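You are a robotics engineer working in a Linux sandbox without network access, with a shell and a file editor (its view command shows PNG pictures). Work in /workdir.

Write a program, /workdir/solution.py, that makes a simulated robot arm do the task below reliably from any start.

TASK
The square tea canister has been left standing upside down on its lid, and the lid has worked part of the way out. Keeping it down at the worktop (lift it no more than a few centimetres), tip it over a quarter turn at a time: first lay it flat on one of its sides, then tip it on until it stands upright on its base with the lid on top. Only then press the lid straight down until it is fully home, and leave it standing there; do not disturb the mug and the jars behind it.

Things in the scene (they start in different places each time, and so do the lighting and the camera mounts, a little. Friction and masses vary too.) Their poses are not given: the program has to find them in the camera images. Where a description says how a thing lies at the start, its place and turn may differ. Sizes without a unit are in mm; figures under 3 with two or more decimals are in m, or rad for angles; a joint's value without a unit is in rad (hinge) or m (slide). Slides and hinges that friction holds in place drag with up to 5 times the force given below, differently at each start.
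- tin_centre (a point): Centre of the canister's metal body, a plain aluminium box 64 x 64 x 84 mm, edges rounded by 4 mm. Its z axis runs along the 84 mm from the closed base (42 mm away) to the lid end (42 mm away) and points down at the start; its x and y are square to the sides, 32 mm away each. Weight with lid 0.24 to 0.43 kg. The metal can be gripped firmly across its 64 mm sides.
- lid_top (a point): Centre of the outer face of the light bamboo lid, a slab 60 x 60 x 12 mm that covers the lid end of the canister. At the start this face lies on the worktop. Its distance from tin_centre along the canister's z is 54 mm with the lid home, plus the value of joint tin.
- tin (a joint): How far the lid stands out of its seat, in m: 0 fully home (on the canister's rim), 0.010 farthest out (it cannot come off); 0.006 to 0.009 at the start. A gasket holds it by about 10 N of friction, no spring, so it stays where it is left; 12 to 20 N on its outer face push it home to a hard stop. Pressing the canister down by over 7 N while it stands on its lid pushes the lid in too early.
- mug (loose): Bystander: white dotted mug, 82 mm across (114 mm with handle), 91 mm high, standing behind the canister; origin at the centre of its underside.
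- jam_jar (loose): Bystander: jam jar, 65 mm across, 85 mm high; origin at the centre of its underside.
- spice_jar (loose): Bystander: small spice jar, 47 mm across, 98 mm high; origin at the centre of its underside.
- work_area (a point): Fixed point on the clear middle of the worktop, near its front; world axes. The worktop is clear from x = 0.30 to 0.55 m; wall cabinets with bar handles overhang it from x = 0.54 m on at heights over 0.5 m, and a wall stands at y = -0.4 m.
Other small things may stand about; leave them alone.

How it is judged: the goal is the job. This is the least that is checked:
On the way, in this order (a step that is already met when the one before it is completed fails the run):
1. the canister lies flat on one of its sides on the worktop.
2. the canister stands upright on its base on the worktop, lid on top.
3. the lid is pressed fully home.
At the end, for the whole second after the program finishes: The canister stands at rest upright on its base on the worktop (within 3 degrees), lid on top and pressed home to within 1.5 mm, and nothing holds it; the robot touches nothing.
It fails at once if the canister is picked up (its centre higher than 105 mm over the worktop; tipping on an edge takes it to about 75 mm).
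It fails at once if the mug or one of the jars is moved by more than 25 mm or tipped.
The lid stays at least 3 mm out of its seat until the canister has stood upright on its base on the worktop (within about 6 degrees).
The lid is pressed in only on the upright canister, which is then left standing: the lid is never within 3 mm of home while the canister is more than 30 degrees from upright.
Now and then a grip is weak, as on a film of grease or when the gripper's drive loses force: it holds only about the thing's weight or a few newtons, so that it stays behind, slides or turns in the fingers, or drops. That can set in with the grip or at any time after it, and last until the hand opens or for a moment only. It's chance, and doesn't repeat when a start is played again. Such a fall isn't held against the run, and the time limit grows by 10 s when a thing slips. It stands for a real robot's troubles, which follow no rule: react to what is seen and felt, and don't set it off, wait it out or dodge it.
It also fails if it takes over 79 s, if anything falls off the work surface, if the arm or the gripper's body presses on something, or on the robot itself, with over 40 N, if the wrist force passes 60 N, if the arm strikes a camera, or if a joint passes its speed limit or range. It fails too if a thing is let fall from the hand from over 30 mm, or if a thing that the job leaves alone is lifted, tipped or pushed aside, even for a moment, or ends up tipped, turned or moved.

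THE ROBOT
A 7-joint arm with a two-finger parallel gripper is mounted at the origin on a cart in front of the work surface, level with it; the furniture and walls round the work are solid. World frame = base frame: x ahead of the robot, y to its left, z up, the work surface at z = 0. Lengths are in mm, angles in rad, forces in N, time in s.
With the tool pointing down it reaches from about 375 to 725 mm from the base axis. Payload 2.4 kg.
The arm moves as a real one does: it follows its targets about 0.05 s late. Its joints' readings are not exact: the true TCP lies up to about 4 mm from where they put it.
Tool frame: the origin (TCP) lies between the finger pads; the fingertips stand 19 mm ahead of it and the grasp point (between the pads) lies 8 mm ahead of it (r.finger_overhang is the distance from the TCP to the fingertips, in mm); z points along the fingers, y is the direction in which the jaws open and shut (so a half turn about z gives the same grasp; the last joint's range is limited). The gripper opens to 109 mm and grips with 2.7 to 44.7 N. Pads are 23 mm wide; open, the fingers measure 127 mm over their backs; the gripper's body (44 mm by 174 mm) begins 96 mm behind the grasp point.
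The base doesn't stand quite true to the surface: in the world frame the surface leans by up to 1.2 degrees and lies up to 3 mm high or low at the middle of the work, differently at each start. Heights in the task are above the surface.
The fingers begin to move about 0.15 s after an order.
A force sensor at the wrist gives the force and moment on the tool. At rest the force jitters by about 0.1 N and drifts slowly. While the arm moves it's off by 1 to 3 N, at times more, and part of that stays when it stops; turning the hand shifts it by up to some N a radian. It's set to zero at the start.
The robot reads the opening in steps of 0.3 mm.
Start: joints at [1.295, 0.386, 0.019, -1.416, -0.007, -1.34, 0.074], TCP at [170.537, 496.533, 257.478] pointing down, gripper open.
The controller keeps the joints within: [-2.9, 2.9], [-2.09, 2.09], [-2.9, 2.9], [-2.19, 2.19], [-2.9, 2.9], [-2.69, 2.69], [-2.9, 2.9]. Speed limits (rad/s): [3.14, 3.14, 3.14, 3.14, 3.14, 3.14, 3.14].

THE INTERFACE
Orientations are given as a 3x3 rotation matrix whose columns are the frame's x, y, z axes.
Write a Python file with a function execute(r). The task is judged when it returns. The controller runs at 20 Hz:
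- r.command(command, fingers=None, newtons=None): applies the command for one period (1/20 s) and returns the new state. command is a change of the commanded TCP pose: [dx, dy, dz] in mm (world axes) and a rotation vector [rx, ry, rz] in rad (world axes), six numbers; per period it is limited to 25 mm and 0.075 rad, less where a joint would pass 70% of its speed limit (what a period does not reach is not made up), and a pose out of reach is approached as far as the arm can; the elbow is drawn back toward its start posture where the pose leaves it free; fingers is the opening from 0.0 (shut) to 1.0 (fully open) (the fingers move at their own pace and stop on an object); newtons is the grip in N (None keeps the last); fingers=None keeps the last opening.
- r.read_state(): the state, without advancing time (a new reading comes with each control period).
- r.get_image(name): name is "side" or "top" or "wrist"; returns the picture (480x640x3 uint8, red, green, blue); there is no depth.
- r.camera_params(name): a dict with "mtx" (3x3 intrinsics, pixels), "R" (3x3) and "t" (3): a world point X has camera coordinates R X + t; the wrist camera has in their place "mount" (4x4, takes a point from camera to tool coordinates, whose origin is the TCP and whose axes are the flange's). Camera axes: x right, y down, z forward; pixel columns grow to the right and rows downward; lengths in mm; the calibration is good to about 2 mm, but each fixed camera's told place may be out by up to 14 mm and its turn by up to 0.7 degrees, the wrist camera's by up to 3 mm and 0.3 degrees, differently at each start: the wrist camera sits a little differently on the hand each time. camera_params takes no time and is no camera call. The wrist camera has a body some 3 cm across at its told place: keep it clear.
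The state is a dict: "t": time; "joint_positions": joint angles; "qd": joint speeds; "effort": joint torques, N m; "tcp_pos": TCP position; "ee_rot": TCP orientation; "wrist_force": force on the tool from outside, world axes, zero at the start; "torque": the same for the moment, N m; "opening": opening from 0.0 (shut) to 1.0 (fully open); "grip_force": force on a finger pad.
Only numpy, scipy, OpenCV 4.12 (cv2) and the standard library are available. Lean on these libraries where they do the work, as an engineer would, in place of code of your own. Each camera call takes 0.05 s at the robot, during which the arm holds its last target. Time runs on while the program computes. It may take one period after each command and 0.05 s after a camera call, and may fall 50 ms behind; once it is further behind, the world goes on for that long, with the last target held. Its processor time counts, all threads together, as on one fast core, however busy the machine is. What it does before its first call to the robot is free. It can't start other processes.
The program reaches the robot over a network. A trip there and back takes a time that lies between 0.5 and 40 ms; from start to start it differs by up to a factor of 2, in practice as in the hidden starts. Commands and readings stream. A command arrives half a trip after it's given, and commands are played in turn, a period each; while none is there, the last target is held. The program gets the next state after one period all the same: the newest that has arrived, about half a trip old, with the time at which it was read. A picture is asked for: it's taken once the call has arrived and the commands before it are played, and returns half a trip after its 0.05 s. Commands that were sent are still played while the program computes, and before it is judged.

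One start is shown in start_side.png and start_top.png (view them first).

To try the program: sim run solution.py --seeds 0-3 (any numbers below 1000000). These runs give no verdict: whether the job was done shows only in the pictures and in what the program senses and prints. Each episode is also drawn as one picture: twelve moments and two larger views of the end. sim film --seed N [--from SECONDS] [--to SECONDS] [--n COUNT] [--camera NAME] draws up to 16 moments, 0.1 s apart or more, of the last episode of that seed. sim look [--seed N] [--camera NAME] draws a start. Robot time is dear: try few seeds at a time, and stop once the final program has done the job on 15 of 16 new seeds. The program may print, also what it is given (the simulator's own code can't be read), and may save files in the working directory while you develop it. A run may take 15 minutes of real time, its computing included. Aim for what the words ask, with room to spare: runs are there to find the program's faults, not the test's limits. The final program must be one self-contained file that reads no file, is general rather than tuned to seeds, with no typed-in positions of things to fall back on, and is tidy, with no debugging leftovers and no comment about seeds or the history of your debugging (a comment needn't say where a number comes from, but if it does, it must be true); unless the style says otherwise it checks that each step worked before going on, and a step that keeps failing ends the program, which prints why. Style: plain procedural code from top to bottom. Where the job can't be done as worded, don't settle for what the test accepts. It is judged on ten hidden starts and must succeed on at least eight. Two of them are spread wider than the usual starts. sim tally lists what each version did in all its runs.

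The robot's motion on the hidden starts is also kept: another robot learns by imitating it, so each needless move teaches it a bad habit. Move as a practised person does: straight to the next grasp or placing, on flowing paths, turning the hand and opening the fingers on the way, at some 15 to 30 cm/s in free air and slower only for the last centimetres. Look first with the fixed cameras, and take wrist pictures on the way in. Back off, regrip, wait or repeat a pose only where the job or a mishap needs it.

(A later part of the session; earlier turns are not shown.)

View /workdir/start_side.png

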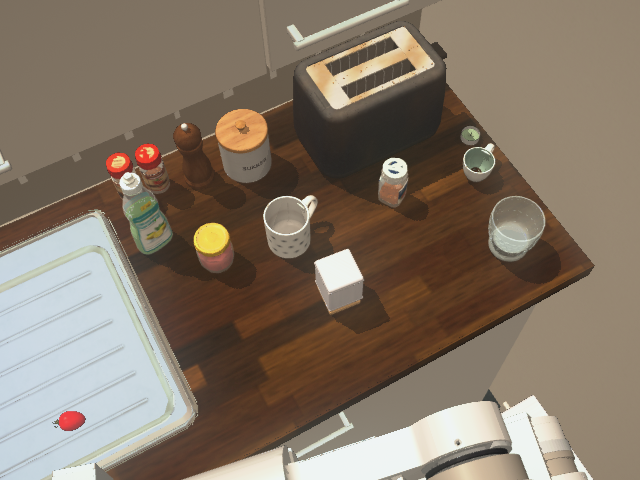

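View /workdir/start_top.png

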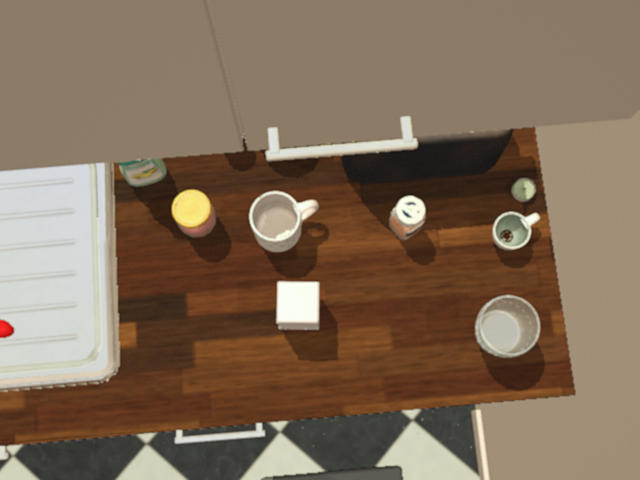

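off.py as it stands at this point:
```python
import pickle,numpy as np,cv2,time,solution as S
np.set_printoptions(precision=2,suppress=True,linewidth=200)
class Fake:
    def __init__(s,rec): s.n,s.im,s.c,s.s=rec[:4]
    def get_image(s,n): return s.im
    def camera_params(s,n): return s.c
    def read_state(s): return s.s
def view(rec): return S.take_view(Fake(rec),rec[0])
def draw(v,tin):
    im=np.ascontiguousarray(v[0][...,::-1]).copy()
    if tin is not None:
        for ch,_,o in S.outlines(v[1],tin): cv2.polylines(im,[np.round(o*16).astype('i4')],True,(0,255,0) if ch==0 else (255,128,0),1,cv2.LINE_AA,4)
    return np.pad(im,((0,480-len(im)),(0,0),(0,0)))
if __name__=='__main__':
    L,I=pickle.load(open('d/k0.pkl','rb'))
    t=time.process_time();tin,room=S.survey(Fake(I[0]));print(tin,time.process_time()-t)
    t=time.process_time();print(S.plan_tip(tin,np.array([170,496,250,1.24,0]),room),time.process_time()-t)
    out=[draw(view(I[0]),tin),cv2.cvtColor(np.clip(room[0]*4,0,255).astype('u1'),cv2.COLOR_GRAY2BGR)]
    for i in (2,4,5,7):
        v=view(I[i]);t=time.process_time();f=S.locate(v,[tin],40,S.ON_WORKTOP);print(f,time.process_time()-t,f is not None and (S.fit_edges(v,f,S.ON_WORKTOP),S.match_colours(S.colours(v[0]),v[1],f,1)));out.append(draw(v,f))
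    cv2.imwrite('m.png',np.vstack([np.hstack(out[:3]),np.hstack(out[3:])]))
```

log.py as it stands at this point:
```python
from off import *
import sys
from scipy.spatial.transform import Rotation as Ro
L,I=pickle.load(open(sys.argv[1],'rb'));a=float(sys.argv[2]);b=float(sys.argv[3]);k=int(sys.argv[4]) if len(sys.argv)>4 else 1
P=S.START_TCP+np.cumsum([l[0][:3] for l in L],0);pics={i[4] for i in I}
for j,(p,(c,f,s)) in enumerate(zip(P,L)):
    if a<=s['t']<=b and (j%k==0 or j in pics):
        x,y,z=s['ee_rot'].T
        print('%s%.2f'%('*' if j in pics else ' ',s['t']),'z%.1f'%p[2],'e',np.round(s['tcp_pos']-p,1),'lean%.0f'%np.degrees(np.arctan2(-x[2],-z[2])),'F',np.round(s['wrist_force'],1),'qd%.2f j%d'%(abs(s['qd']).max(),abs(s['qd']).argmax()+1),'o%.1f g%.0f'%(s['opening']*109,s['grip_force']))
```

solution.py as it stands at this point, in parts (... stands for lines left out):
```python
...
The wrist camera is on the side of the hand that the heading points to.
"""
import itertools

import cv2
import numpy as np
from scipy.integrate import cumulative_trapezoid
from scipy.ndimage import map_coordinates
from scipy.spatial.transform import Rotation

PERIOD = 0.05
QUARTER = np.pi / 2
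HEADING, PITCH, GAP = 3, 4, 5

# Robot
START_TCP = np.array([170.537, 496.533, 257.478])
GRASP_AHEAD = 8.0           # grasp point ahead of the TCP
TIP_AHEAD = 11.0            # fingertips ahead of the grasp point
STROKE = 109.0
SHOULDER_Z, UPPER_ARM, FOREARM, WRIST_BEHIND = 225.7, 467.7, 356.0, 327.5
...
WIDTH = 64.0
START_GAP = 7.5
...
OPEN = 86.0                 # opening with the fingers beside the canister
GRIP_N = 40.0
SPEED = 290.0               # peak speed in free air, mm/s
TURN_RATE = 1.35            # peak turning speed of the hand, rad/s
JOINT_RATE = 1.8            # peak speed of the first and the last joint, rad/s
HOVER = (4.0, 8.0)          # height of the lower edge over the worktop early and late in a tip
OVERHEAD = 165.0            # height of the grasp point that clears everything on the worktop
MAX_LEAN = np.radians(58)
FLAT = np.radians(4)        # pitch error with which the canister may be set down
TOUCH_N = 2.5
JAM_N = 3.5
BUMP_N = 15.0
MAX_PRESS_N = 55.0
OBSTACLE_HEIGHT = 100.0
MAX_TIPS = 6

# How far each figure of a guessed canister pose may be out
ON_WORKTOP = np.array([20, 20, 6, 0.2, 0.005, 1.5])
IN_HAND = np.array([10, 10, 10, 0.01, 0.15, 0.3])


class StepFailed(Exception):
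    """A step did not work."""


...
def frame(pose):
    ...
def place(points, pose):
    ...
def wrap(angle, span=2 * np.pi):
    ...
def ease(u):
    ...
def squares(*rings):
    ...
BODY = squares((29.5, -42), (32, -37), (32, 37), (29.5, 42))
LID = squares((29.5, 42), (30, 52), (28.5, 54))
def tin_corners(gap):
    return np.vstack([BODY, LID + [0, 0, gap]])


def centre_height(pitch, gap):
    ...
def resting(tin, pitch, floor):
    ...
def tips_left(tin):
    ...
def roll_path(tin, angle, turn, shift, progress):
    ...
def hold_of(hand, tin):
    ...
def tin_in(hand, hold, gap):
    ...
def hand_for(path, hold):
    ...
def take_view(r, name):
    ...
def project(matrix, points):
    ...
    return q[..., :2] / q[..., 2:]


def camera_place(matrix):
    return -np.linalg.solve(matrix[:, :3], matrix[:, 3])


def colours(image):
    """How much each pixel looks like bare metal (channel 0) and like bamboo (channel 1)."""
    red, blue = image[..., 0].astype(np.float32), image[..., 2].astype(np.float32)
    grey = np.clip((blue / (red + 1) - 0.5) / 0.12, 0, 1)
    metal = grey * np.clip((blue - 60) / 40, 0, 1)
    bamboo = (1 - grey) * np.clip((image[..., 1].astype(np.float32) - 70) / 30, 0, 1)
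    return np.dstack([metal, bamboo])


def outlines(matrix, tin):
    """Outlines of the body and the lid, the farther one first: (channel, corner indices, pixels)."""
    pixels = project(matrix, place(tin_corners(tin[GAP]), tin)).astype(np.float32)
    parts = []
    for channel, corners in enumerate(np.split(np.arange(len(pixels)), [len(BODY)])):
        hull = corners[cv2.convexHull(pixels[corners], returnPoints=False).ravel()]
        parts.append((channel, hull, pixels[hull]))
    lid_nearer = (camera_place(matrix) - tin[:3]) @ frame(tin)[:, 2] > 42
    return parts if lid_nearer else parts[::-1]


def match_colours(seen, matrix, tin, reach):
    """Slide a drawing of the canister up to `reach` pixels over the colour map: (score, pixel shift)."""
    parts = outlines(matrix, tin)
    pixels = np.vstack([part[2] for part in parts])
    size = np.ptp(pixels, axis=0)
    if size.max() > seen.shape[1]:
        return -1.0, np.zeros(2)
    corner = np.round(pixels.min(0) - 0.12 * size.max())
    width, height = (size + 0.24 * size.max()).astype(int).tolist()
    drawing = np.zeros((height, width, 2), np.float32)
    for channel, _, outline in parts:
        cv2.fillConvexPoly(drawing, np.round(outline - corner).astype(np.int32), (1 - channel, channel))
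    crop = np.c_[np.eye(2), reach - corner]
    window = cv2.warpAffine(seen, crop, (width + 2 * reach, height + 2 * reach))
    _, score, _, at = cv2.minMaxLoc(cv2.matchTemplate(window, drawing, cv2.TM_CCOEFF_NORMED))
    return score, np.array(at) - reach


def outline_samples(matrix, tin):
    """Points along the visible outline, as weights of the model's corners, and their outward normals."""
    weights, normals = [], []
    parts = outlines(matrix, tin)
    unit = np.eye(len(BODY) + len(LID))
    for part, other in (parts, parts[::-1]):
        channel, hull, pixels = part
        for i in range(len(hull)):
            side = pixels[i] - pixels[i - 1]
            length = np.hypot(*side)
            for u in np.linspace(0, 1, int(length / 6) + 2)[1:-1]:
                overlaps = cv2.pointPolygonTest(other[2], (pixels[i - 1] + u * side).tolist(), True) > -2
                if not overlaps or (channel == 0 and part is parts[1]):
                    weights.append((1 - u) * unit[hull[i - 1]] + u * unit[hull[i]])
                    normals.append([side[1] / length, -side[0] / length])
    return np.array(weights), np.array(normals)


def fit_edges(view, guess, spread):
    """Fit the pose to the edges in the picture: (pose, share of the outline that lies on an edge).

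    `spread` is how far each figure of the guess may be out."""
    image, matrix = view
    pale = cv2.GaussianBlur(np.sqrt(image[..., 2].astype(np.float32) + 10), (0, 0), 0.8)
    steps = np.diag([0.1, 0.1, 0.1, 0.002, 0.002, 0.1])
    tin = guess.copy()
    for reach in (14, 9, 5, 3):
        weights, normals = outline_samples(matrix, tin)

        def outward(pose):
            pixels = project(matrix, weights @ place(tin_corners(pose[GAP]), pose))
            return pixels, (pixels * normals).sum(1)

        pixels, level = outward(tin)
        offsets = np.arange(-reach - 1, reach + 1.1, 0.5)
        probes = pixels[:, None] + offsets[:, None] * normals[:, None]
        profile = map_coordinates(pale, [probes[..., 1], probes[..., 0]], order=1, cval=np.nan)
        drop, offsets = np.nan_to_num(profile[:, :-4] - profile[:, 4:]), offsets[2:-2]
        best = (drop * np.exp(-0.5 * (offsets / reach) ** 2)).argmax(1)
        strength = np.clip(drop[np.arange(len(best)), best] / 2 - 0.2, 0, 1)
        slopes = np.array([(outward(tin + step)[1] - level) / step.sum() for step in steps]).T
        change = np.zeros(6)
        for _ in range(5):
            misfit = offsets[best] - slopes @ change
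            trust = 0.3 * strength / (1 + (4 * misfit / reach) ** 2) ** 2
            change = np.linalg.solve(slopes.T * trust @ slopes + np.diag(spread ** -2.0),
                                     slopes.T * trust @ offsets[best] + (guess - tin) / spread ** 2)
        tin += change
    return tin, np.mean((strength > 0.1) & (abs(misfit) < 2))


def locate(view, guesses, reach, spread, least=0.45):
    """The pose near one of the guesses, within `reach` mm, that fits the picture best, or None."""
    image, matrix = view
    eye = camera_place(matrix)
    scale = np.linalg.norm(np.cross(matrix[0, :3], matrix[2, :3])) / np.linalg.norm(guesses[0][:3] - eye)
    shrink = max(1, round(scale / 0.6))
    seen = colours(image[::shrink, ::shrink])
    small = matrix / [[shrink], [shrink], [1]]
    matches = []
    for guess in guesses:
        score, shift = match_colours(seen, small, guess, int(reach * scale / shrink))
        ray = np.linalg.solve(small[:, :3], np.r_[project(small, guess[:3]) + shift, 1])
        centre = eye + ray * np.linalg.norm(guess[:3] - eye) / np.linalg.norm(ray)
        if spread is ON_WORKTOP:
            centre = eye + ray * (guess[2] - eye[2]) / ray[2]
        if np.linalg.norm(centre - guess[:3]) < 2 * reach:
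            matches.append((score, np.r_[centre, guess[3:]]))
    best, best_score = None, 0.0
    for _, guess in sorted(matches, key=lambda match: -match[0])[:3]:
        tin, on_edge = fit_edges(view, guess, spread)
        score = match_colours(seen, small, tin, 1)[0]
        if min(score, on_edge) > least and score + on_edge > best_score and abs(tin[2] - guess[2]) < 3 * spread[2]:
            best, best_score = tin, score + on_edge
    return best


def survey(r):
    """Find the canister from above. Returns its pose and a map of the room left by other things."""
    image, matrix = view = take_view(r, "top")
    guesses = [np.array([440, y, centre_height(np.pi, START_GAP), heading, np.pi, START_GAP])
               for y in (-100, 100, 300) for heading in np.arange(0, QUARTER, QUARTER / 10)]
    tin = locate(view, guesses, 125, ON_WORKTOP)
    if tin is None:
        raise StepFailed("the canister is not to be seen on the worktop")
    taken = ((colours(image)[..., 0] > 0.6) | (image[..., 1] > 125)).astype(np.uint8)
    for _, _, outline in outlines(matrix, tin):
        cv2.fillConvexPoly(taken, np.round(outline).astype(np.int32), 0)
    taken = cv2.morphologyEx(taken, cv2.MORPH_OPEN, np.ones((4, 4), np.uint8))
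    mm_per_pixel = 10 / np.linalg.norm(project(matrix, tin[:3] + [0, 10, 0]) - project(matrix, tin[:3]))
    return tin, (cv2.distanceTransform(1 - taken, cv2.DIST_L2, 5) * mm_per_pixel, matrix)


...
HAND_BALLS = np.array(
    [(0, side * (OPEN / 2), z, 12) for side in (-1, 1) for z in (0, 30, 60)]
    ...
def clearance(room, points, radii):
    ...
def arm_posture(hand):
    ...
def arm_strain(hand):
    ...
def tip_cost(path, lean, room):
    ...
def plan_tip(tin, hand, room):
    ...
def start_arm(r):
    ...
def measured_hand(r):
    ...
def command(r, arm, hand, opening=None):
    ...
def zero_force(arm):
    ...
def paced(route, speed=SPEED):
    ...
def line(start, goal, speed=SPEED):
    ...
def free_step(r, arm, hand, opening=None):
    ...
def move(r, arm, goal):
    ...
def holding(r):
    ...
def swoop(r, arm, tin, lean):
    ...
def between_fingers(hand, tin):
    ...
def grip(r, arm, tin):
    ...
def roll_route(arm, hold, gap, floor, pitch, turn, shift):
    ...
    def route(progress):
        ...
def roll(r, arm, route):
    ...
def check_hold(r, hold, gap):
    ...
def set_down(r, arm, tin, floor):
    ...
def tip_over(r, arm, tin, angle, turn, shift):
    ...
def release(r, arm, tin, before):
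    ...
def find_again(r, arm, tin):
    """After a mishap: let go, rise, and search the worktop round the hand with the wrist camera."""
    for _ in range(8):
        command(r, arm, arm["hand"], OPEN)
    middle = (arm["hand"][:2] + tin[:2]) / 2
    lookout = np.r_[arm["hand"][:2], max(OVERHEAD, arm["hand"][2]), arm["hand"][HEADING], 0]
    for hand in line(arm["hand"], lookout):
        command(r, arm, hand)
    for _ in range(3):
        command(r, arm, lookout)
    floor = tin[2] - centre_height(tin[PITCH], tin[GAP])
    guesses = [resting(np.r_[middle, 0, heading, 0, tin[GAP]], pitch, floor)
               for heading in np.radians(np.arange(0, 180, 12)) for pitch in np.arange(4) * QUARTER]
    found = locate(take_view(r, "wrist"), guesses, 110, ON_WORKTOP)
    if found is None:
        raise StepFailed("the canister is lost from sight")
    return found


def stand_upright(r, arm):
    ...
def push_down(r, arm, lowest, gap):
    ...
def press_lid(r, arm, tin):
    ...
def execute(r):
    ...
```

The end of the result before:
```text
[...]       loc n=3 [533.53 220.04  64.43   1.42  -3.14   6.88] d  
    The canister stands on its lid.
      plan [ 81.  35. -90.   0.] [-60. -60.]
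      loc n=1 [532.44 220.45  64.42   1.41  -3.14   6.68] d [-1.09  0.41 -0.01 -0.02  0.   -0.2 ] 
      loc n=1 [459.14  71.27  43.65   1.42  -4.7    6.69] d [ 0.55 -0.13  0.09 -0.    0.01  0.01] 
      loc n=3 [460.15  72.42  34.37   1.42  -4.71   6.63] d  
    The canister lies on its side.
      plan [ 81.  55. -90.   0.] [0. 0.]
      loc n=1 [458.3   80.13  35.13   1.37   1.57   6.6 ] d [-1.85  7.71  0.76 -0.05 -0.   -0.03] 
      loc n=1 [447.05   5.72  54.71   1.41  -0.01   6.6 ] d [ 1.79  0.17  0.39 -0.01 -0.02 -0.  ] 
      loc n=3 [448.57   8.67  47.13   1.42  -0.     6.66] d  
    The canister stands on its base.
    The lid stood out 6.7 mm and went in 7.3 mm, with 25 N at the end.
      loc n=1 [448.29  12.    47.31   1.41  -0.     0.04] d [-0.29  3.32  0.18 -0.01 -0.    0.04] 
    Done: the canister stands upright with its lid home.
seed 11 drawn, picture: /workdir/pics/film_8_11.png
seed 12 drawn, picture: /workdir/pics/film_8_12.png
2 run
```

```bash
cd /workdir; cat > show.py <<'E'
from off import *
import sys
out=[]
for f in sys.argv[1:]:
    L,I=pickle.load(open(f,'rb'))
    for k,rec in enumerate(I[1:]):
        im=rec[1][90:450,180:520,::-1].copy();cv2.putText(im,'%s %d t%.1f'%(f[2:7],k+1,rec[3]['t']),(3,15),0,.5,(0,255,0));out.append(im)
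out+=[out[0]*0]*(-len(out)%6)
cv2.imwrite('m.png',np.vstack([np.hstack(out[i:i+6]) for i in range(0,len(out),6)]))
E
python3 show.py d/b_249053.pkl d/b_173376.pkl; python3 log.py d/b_129586.pkl 3.5 4.8
```

View /workdir/m.png

```text
 3.50 z69.9 e [-0.  -0.2  1.3] lean35 F [-1.  -0.3  0.4] qd0.08 j6 o86.0 g0
 3.55 z69.2 e [-0.1 -0.2  0.3] lean35 F [-0.6  0.2 -0. ] qd0.04 j6 o86.0 g0
 3.60 z69.2 e [-0.  -0.1 -0.2] lean35 F [-0.2 -0.1  0.1] qd0.01 j3 o86.0 g0
 3.65 z69.2 e [ 0.  -0.1 -0.1] lean35 F [-0.  -0.2  0.9] qd0.01 j3 o86.0 g0
 3.70 z69.2 e [-0.1 -0.2 -0.1] lean35 F [ 0.  -0.2  0.5] qd0.01 j3 o86.0 g0
 3.75 z69.2 e [-0.  -0.1 -0.1] lean35 F [-0.1 -0.1  0.3] qd0.01 j5 o82.8 g0
 3.80 z69.2 e [-0.1 -0.1 -0.1] lean35 F [-0.1 -0.1  0.3] qd0.01 j3 o76.9 g0
 3.85 z69.2 e [-0.4 -0.1 -0. ] lean35 F [-2.2  0.7  1.3] qd0.05 j5 o70.0 g0
 3.90 z69.2 e [-0.1  0.1 -0.1] lean35 F [ 1.1 -0.6 -0.7] qd0.08 j6 o64.2 g40
*4.00 z69.5 e [-0.1  0.2 -0.4] lean35 F [-0.3  0.3  0.7] qd0.01 j5 o64.2 g40
 4.05 z70.4 e [ 0.1  0.6 -1.2] lean35 F [-0.2  1.5  4.1] qd0.06 j6 o64.2 g40
 4.10 z73.4 e [-0.3  1.  -4.1] lean35 F [ 0.3  0.2 -0.5] qd0.12 j5 o64.2 g40
 4.15 z75.4 e [-1.1  1.3 -5.1] lean35 F [-1.3 -0.1 -3.7] qd0.11 j7 o64.2 g40
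 4.20 z75.4 e [-0.8  1.2 -3.1] lean34 F [-0.4  0.6 -1.9] qd0.05 j7 o64.2 g40
 4.25 z75.4 e [-0.9  1.1 -2.5] lean34 F [-0.   0.1 -2.4] qd0.01 j7 o64.2 g40
 4.30 z75.4 e [-0.9  1.1 -2.3] lean34 F [-0.1  0.1 -2.6] qd0.01 j6 o64.2 g40
*4.40 z75.0 e [-0.8  0.7 -1.3] lean34 F [-0.1 -0.1 -2.6] qd0.01 j3 o64.2 g40
 4.45 z74.6 e [-0.7  0.5 -0.8] lean34 F [-0.1 -0.2 -2.3] qd0.01 j3 o64.2 g40
 4.50 z74.2 e [-0.6  0.3 -0.4] lean34 F [-0.3 -0.3 -2.5] qd0.01 j3 o64.2 g40
 4.55 z73.8 e [-0.4  0.2 -0. ] lean34 F [-0.2 -0.2 -2.5] qd0.02 j6 o64.2 g40
 4.60 z73.4 e [-0.1  0.3  0.3] lean34 F [-0.3 -0.2 -2.5] qd0.01 j6 o64.2 g40
 4.65 z73.0 e [0.1 0.3 0.7] lean34 F [-0.3 -0.1 -2.7] qd0.02 j6 o64.2 g40
 4.70 z72.6 e [0.2 0.2 0.9] lean34 F [-0.1 -0.2 -2.5] qd0.02 j6 o64.2 g40
 4.75 z72.2 e [0.3 0.2 1.2] lean34 F [-0.2 -0.1 -2.7] qd0.01 j6 o64.2 g40
 4.80 z71.8 e [0.3 0.1 1.5] lean34 F [-0.2 -0.1 -2.7] qd0.01 j6 o64.2 g40
```

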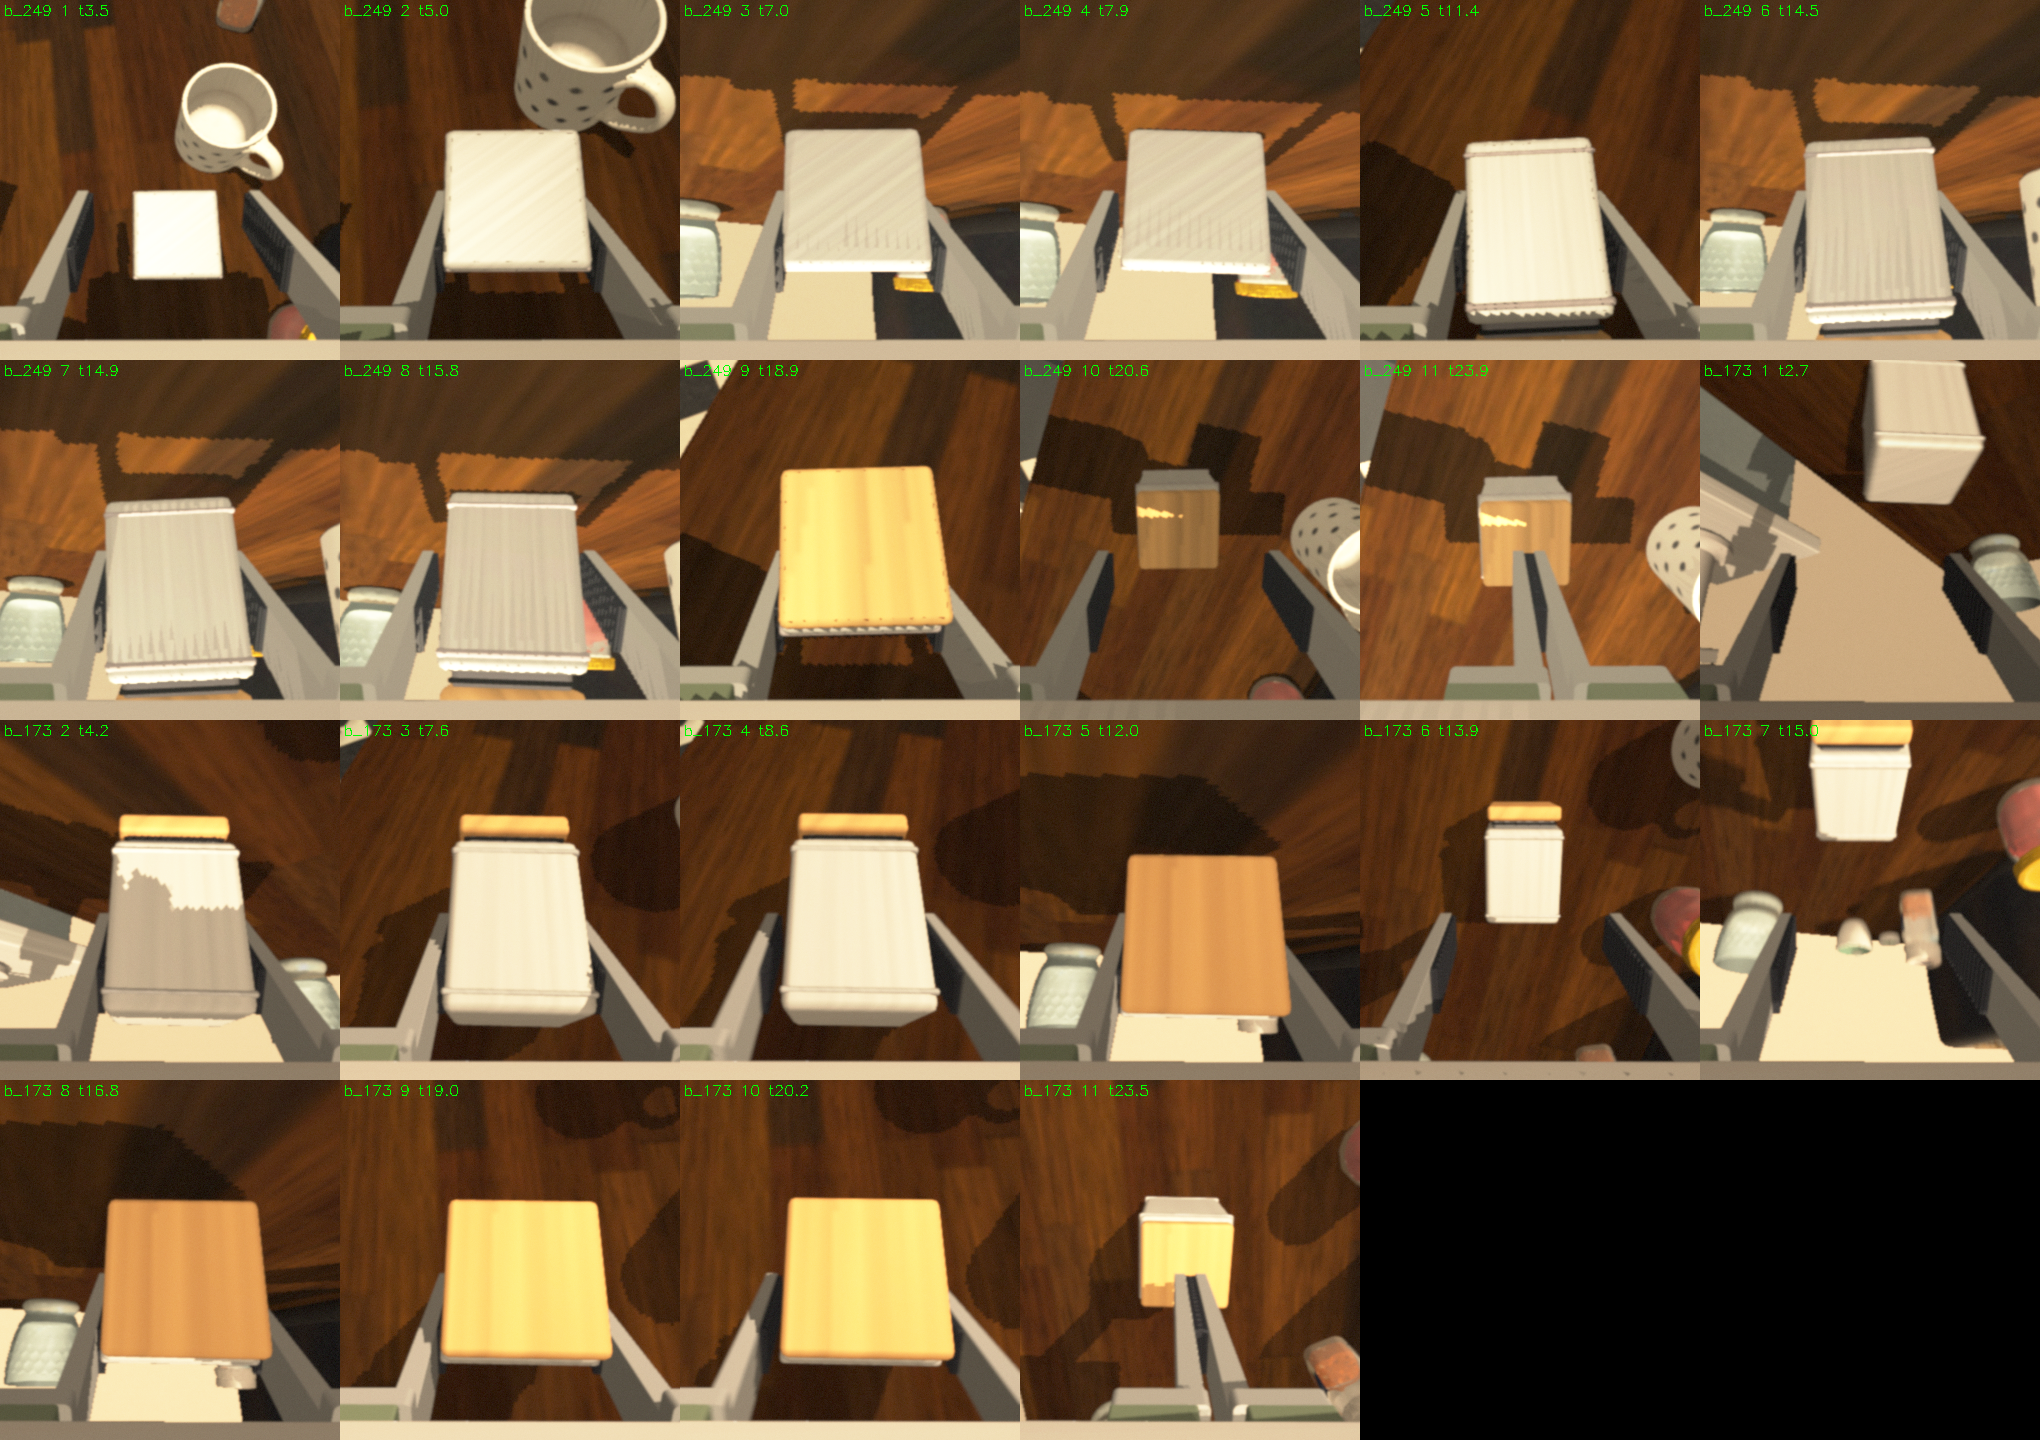

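```bash
cd /workdir; python3 - <<'E'
s=open('solution.py').read()
def rep(a,b):
    global s
    assert s.count(a)==1,a
    s=s.replace(a,b)
rep('''ON_WORKTOP = np.array([20, 20, 6, 0.2, 0.005, 1.5])
IN_HAND = np.array([10, 10, 10, 0.01, 0.15, 0.3])''','''ANYWHERE = np.array([60, 60, 6, 0.2, 0.005, 1.0])
ON_WORKTOP = np.array([15, 15, 6, 0.025, 0.005, 1.0])
IN_HAND = np.array([10, 10, 10, 0.02, 0.1, 0.3])''')
a=s.index('def colours');b=s.index('def outlines')
s=s[:a]+'''def colours(image):
    """How much each pixel looks like bare metal (channel 0) and like bamboo (channel 1), from -1 to 1."""
    red, green, blue = cv2.split(image.astype(np.float32) + 1)
    bright = np.clip((green - 55) / 25, 0, 1)
    grey = np.clip((blue / green - 0.69) / 0.08, 0, 1)
    yellow = np.clip((green / red - 0.58) / 0.08, 0, 1)
    return 2 * np.dstack([bright * grey * yellow, bright * (1 - grey) * yellow]) - 1


'''+s[b:]
a=s.index('def match_colours');b=s.index('def survey')
s=s[:a]+'''def match_colours(seen, matrix, tin, reach):
    """Slide a drawing of the canister up to `reach` pixels over the colour map.

    Returns the best pixel shift, the colour evidence for it and the mean agreement inside the outline."""
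    parts = outlines(matrix, tin)
    pixels = np.vstack([part[2] for part in parts])
    size = np.minimum(np.ptp(pixels, axis=0), seen.shape[1])
    rim = int(0.1 * size.max()) + 1
    corner = np.round(pixels.min(0)) - rim
    width, height = (size.astype(int) + 2 * rim + 1).tolist()
    drawing = np.zeros((height, width, 2), np.float32)
    for channel, _, outline in parts:
        cv2.fillConvexPoly(drawing, np.round(outline - corner).astype(np.int32), (1 - channel, channel))
    inside = drawing.max(2)
    border = cv2.dilate(inside, np.ones((2 * rim + 1, 2 * rim + 1), np.uint8)) - inside
    window = cv2.warpAffine(seen, np.c_[np.eye(2), reach - corner], (width + 2 * reach, height + 2 * reach))
    evidence = cv2.matchTemplate(window, drawing, cv2.TM_CCORR)
    evidence -= cv2.matchTemplate(window.max(2).clip(0), border, cv2.TM_CCORR)
    _, best, _, (x, y) = cv2.minMaxLoc(evidence)
    under = window[y:y + height, x:x + width] * drawing
    return np.array([x, y]) - reach, best, under.sum() / (abs(under).sum() + 1)


def outline_samples(matrix, tin):
    """Points along the visible outline, as weights of the model's corners, and their outward normals."""
    weights, normals = [], []
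    far, near = outlines(matrix, tin)
    unit = np.eye(len(BODY) + len(LID))
    for part in (far, near):
        _, hull, pixels = part
        for i in range(len(hull)):
            side = pixels[i] - pixels[i - 1]
            length = np.hypot(*side)
            for u in np.linspace(0, 1, int(length / 6) + 2)[1:-1]:
                if part is near or cv2.pointPolygonTest(near[2], (pixels[i - 1] + u * side).tolist(), True) < -2:
                    weights.append((1 - u) * unit[hull[i - 1]] + u * unit[hull[i]])
                    normals.append([side[1] / length, -side[0] / length])
    return np.array(weights), np.array(normals)


def fit_edges(tones, matrix, guess, spread):
    """Fit the pose to the edges in the picture: (pose, share of the outline that lies on an edge).

    `spread` is how far each figure of the guess may be out. A slight twist of the picture is
    fitted as well, since neither the worktop nor the camera is quite true."""
    steps = np.diag([0.1, 0.1, 0.1, 0.002, 0.002, 0.1])
    firmness = np.r_[spread, 0.02] ** -2.0
    tin = guess.copy()
    for reach in (14, 9, 5, 3):
        weights, normals = outline_samples(matrix, tin)
        poses = np.vstack([tin, tin + steps])
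        pixels, *moved = project(matrix, weights @ place(tin_corners(poses[:, GAP]), poses))
        twist = (pixels - pixels.mean(0))[:, ::-1] * [-1, 1]
        slopes = (np.array([*((moved - pixels) / steps.sum(0)[:, None, None]), twist]) * normals).sum(2).T
        offsets = np.arange(-reach - 1, reach + 1.1, 0.5)
        probes = (pixels[:, None] + offsets[:, None] * normals[:, None]).astype(np.float32)
        profile = cv2.remap(tones, probes, None, cv2.INTER_LINEAR, borderMode=cv2.BORDER_REPLICATE)
        contrast, offsets = np.linalg.norm(profile[:, :-4] - profile[:, 4:], axis=2), offsets[2:-2]
        best = (contrast * np.exp(-(offsets / reach) ** 2)).argmax(1)
        in_view = ((pixels > 2) & (pixels < np.array(tones.shape[1::-1]) - 3)).all(1)
        strength = in_view * np.clip((contrast[np.arange(len(best)), best] - 0.5) / 1.5, 0, 1)
        change = np.zeros(7)
        for _ in range(5):
            misfit = offsets[best] - slopes @ change
            trust = 0.2 * strength / (1 + (2.5 * misfit / reach) ** 2) ** 2
            change = np.linalg.solve(slopes.T * trust @ slopes + np.diag(firmness),
                                     slopes.T * trust @ offsets[best] + np.r_[guess - tin, 0] * firmness)
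        tin += change[:6]
    on_edge = np.sqrt(strength) * (abs(misfit) < 1.8)
    return tin, on_edge.sum() / max(in_view.sum(), 0.6 * len(in_view))


def locate(view, guesses, reach, spread, least=0.55):
    """The pose near one of the guesses, within `reach` mm, that fits the picture best, or None."""
    image, matrix = view
    eye = camera_place(matrix)
    scale = np.linalg.norm(np.cross(matrix[0, :3], matrix[2, :3])) / np.linalg.norm(guesses[0][:3] - eye)
    shrink = max(1, round(scale / 0.6))
    seen, small = colours(image[::shrink, ::shrink]), matrix / [[shrink], [shrink], [1]]
    face_area = (WIDTH * scale / shrink) ** 2
    matches = []
    for guess in guesses:
        shift, evidence, _ = match_colours(seen, small, guess, int(reach * scale / shrink))
        ray = np.linalg.solve(small[:, :3], np.r_[project(small, guess[:3]) + shift, 1])
        weighted = ray / spread[:3] ** 2
        matches.append((evidence, np.r_[eye + ray * (weighted @ (guess[:3] - eye)) / (weighted @ ray), guess[3:]]))
    matches.sort(key=lambda match: -match[0])
    tones = cv2.GaussianBlur(np.sqrt(image.astype(np.float32) + 10), (0, 0), 0.7)
    best, best_score = None, -np.inf
    for guess in guesses[:1] + [match[1] for match in matches[:3 + len(guesses) // 6]]:
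        tin, on_edge = fit_edges(tones, matrix, guess, spread)
        _, evidence, agreement = match_colours(seen, small, tin, 0)
        score = 2 * on_edge + evidence / face_area - 0.03 * (((tin - guess) / spread)[:3] ** 2).sum()
        DEBUG(guess, tin, on_edge, agreement, evidence / face_area, score)
        if on_edge > least and agreement > 0.3 and score > best_score:
            best, best_score = tin, score
    return best


def DEBUG(*a):
    pass


'''+s[b:]
rep('''    return np.vstack([BODY, LID + [0, 0, gap]])''','''    """Corners of the body and the lid in the canister's frame, for a gap or an array of gaps."""
    return np.vstack([BODY, LID]) + np.multiply.outer(gap, [[0, 0, 0]] * len(BODY) + [[0, 0, 1]] * len(LID))''')
rep('from scipy.ndimage import map_coordinates\n','')
rep('locate(view, guesses, 125, ON_WORKTOP)','locate(view, guesses, 125, ANYWHERE)')
rep('guesses, 110, ON_WORKTOP)','guesses, 110, ANYWHERE)')
rep('colours(image)[..., 0] > 0.6','(colours(image)[..., 0] > 0.5) & (image[..., 2] > 85)')
open('solution.py','w').write(s)
E
cat > data.py <<'E'
from off import *
Q=np.pi/2
# rough labels: image index -> (x,y,z,heading,pitch) on worktop; 'h' = in hand
lab={
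'b_249053':{1:(531,-55,63,1.41,2*Q),2:(531,-53,63,1.41,2*Q),3:(460,-21,40,2.02,-Q),4:(459,-24,32,2.02,-Q),5:(463,-32,34,2.0,-Q),6:(437,28,50,1.96,0),7:(440,20,52,1.96,0),8:(435,26,42,1.96,0),9:(433,25,42,1.94,0),10:(433,25,41,1.94,0),11:(433,26,41,1.94,0)},
'b_173376':{1:(434,56,59,.87,2*Q),2:(434,57,59,.86,2*Q),3:(471,2,40,1.81,Q),4:(471,3,27,1.8,Q),5:(471,3,31,1.8,Q),6:(472,4,30,1.8,Q),7:(472,1,31,1.8,Q),8:(470,2,32,1.8,Q),9:(473,-72,52,1.48,0),10:(475,-70,39,1.47,0),11:(476,-68,42,1.46,0)},
'b_439155':{1:(387,233,66,1.98,2*Q),2:(384,239,66,1.97,2*Q),3:(437,90,43,1.64,Q),4:(438,93,35,1.64,Q),5:(438,93,33,1.64,Q),6:(442,20,51,1.63,0),7:(443,23,43,1.62,0),8:(441,26,46,1.62,0)},
'b_129586':{1:(534,216,62,1.47,2*Q),2:(533,221,64,1.45,2*Q),3:(533,221,68,1.45,2*Q),4:(533,220,64,1.45,2*Q),5:(532,220,64,1.42,2*Q),6:(459,71,43,1.42,Q),7:(460,72,34,1.42,Q),8:(458,80,35,1.42,Q),9:(447,5,54,1.41,0),10:(448,8,47,1.42,0),11:(448,12,47,1.41,0)}}
D=[]
for f,d in lab.items():
    L,I=pickle.load(open(f'd/{f}.pkl','rb'))
    for k,t in d.items(): D.append((f'{f[2:5]}/{k}',I[k],np.r_[t,0 if k==len(I)-1 else 7.5]))
if __name__=='__main__':
    out=[]
    for n,rec,t in D:
        v=view(rec);log=[];S.DEBUG=lambda *a:log.append(a);t0=time.process_time()
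        f=S.locate(v,[t],15,S.ON_WORKTOP);t0=time.process_time()-t0
        print(n,None if f is None else f-t,'%.0fms'%(t0*1e3),[np.round(a[2:],2) for a in log])
        im=draw(v,f);im=im[60:430,190:520];cv2.putText(im,n,(3,15),0,.5,(0,255,0));out.append(im)
    out+=[out[0]*0]*(-len(out)%7)
    cv2.imwrite('m.png',np.vstack([np.hstack(out[i:i+7]) for i in range(0,len(out),7)]))
E
export OMP_NUM_THREADS=1 OPENBLAS_NUM_THREADS=1; python3 data.py
```

View /workdir/m.png

```text
249/1 [ 0.64 -0.59  0.03  0.   -0.    0.  ] 20ms [array([1.  , 0.96, 1.42, 3.42]), array([1.  , 0.96, 1.42, 3.42])]
249/2 [-0.27  0.31 -0.36  0.01 -0.    0.  ] 17ms [array([0.99, 0.94, 1.28, 3.26]), array([1.  , 0.94, 1.28, 3.28])]
249/3 [-0.46  0.06  0.45  0.    0.    0.  ] 17ms [array([0.94, 0.97, 1.21, 3.08]), array([0.94, 0.97, 1.21, 3.08])]
249/4 [ 2.59 -0.93  0.16  0.   -0.    0.  ] 17ms [array([0.94, 0.99, 1.22, 3.1 ]), array([0.94, 0.99, 1.22, 3.1 ])]
249/5 [-2.   -1.47 -0.14  0.   -0.   -0.07] 22ms [array([0.73, 0.81, 1.38, 2.83]), array([0.76, 0.81, 1.39, 2.9 ])]
249/6 [-0.45  1.96 -0.8  -0.01 -0.    0.25] 21ms [array([0.91, 0.86, 1.52, 3.33]), array([0.76, 0.89, 1.54, 3.06])]
249/7 [-0.78  3.89  3.56 -0.   -0.   -0.14] 22ms [array([0.86, 0.87, 1.49, 3.2 ]), array([0.82, 0.94, 1.38, 3.03])]
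249/8 [ 0.76  0.79 -1.1  -0.    0.    0.79] 22ms [array([0.94, 0.91, 1.48, 3.35]), array([0.73, 0.9 , 1.63, 3.08])]
249/9 [ 2.39 -0.79 -2.42  0.01  0.   -0.14] 21ms [array([0.94, 0.9 , 1.62, 3.5 ]), array([0.94, 0.9 , 1.62, 3.5 ])]
249/10 [ 0.11  0.1  -0.87  0.   -0.   -0.01] 16ms [array([0.95, 0.89, 1.5 , 3.4 ]), array([0.95, 0.89, 1.5 , 3.4 ])]
249/11 [-0.29  0.32  2.71  0.   -0.    0.12] 18ms [array([0.85, 0.59, 0.92, 2.62]), array([0.85, 0.59, 0.92, 2.62])]
173/1 [ 0.33 -0.4   0.04 -0.01 -0.   -0.1 ] 22ms [array([0.99, 0.93, 2.16, 4.14]), array([0.99, 0.93, 2.16, 4.14])]
173/2 [-0.   -2.04 -2.6   0.01 -0.   -1.21] 20ms [array([0.83, 0.94, 1.49, 3.13]), array([0.83, 0.94, 1.52, 3.18])]
173/3 [ 0.56  0.06  0.5  -0.    0.   -0.5 ] 20ms [array([0.93, 0.89, 1.71, 3.57]), array([0.93, 0.89, 1.71, 3.57])]
173/4 [ 0.67  0.58 -1.03  0.    0.    0.04] 20ms [array([0.93, 0.93, 1.91, 3.78]), array([0.93, 0.93, 1.91, 3.78])]
173/5 [ 1.27 -0.31  1.87  0.    0.    0.01] 19ms [array([1.  , 0.95, 1.45, 3.44]), array([1.  , 0.95, 1.45, 3.44])]
173/6 [ 0.43  0.52 -0.76 -0.    0.   -0.2 ] 18ms [array([1.  , 0.92, 1.88, 3.88]), array([1.  , 0.92, 1.88, 3.88])]
173/7 [ 0.47 -1.52 -1.59  0.    0.    0.25] 21ms [array([0.98, 0.89, 2.21, 4.16]), array([0.99, 0.89, 2.21, 4.19])]
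173/8 [ 1.82  0.8   0.48  0.   -0.    0.07] 21ms [array([0.85, 0.98, 1.59, 3.29]), array([0.85, 0.98, 1.59, 3.29])]
173/9 [ 0.94 -0.44  0.43  0.   -0.    0.06] 20ms [array([0.92, 0.85, 1.55, 3.39]), array([0.91, 0.85, 1.55, 3.37])]
173/10 [ 1.29  0.39 -0.61  0.    0.   -0.13] 21ms [array([0.79, 0.88, 1.66, 3.24]), array([0.79, 0.88, 1.66, 3.24])]
173/11 [-0.32 -0.28  2.68  0.   -0.    0.14] 17ms [array([0.91, 0.67, 1.04, 2.84]), array([0.92, 0.67, 1.04, 2.87])]
439/1 [ 0.03  1.33  0.48 -0.01 -0.   -0.15] 18ms [array([0.99, 0.9 , 1.73, 3.71]), array([0.99, 0.9 , 1.73, 3.71])]
439/2 [ 0.42  0.42  0.04 -0.02 -0.    0.26] 22ms [array([0.85, 0.9 , 1.5 , 3.21]), array([0.85, 0.9 , 1.51, 3.21])]
439/3 [ 0.27  0.42 -0.1   0.01 -0.    0.24] 20ms [array([0.84, 0.9 , 1.75, 3.43]), array([0.85, 0.91, 1.75, 3.45])]
439/4 [-0.24  0.46 -0.15  0.01 -0.    0.47] 20ms [array([0.87, 0.9 , 1.83, 3.56]), array([0.87, 0.9 , 1.83, 3.56])]
439/5 [ 0.67  0.66 -0.03  0.    0.    0.51] 20ms [array([0.89, 0.94, 1.91, 3.69]), array([0.89, 0.94, 1.91, 3.69])]
439/6 [ 0.27 -0.35  1.01 -0.   -0.    0.08] 20ms [array([0.82, 0.94, 2.02, 3.67]), array([0.82, 0.94, 2.02, 3.67])]
439/7 [ 0.45  0.25  1.04  0.   -0.   -0.19] 20ms [array([0.8 , 0.91, 2.05, 3.66]), array([0.83, 0.91, 2.05, 3.72])]
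439/8 [ 0.1  -1.82  0.31 -0.   -0.    0.09] 17ms [array([0.79, 0.59, 0.9 , 2.49]), array([0.82, 0.59, 0.91, 2.54])]
129/1 [ 0.2   1.12  1.44 -0.    0.   -0.28] 17ms [array([0.97, 0.94, 1.79, 3.73]), array([0.97, 0.94, 1.79, 3.73])]
129/2 [ 0.74  0.16  0.33 -0.01  0.   -0.21] 20ms [array([0.97, 0.91, 1.53, 3.47]), array([0.95, 0.92, 1.54, 3.45])]
129/3 [-0.37  0.27  0.44 -0.01 -0.   -0.25] 20ms [array([0.93, 0.93, 1.55, 3.42]), array([0.93, 0.93, 1.55, 3.42])]
129/4 [ 1.   -0.61  0.3  -0.01  0.   -0.22] 20ms [array([0.98, 0.91, 1.71, 3.67]), array([0.97, 0.91, 1.71, 3.64])]
129/5 [ 0.63  0.04  0.36 -0.    0.   -0.37] 20ms [array([0.94, 0.94, 1.63, 3.51]), array([0.94, 0.94, 1.63, 3.51])]
129/6 [-0.07  0.32  0.21 -0.    0.   -0.48] 21ms [array([0.94, 0.93, 1.86, 3.75]), array([0.94, 0.93, 1.86, 3.75])]
129/7 [-0.12  0.75 -0.47  0.   -0.   -0.25] 20ms [array([0.99, 0.89, 1.92, 3.9 ]), array([0.99, 0.89, 1.92, 3.9 ])]
129/8 [ 1.65 -1.2   0.26 -0.02  0.   -0.16] 20ms [array([0.83, 0.83, 1.17, 2.83]), array([0.77, 0.91, 1.34, 2.87])]
129/9 [ 0.53  0.07 -1.13  0.   -0.    0.  ] 19ms [array([0.93, 0.87, 1.49, 3.35]), array([0.93, 0.87, 1.49, 3.35])]
129/10 [ 1.08  0.58 -1.36  0.   -0.   -0.11] 20ms [array([0.83, 0.89, 1.68, 3.34]), array([0.82, 0.89, 1.68, 3.32])]
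129/11 [-0.44  0.24  2.75  0.   -0.    0.14] 16ms [array([0.87, 0.6 , 0.98, 2.71]), array([0.87, 0.61, 0.99, 2.72])]
```

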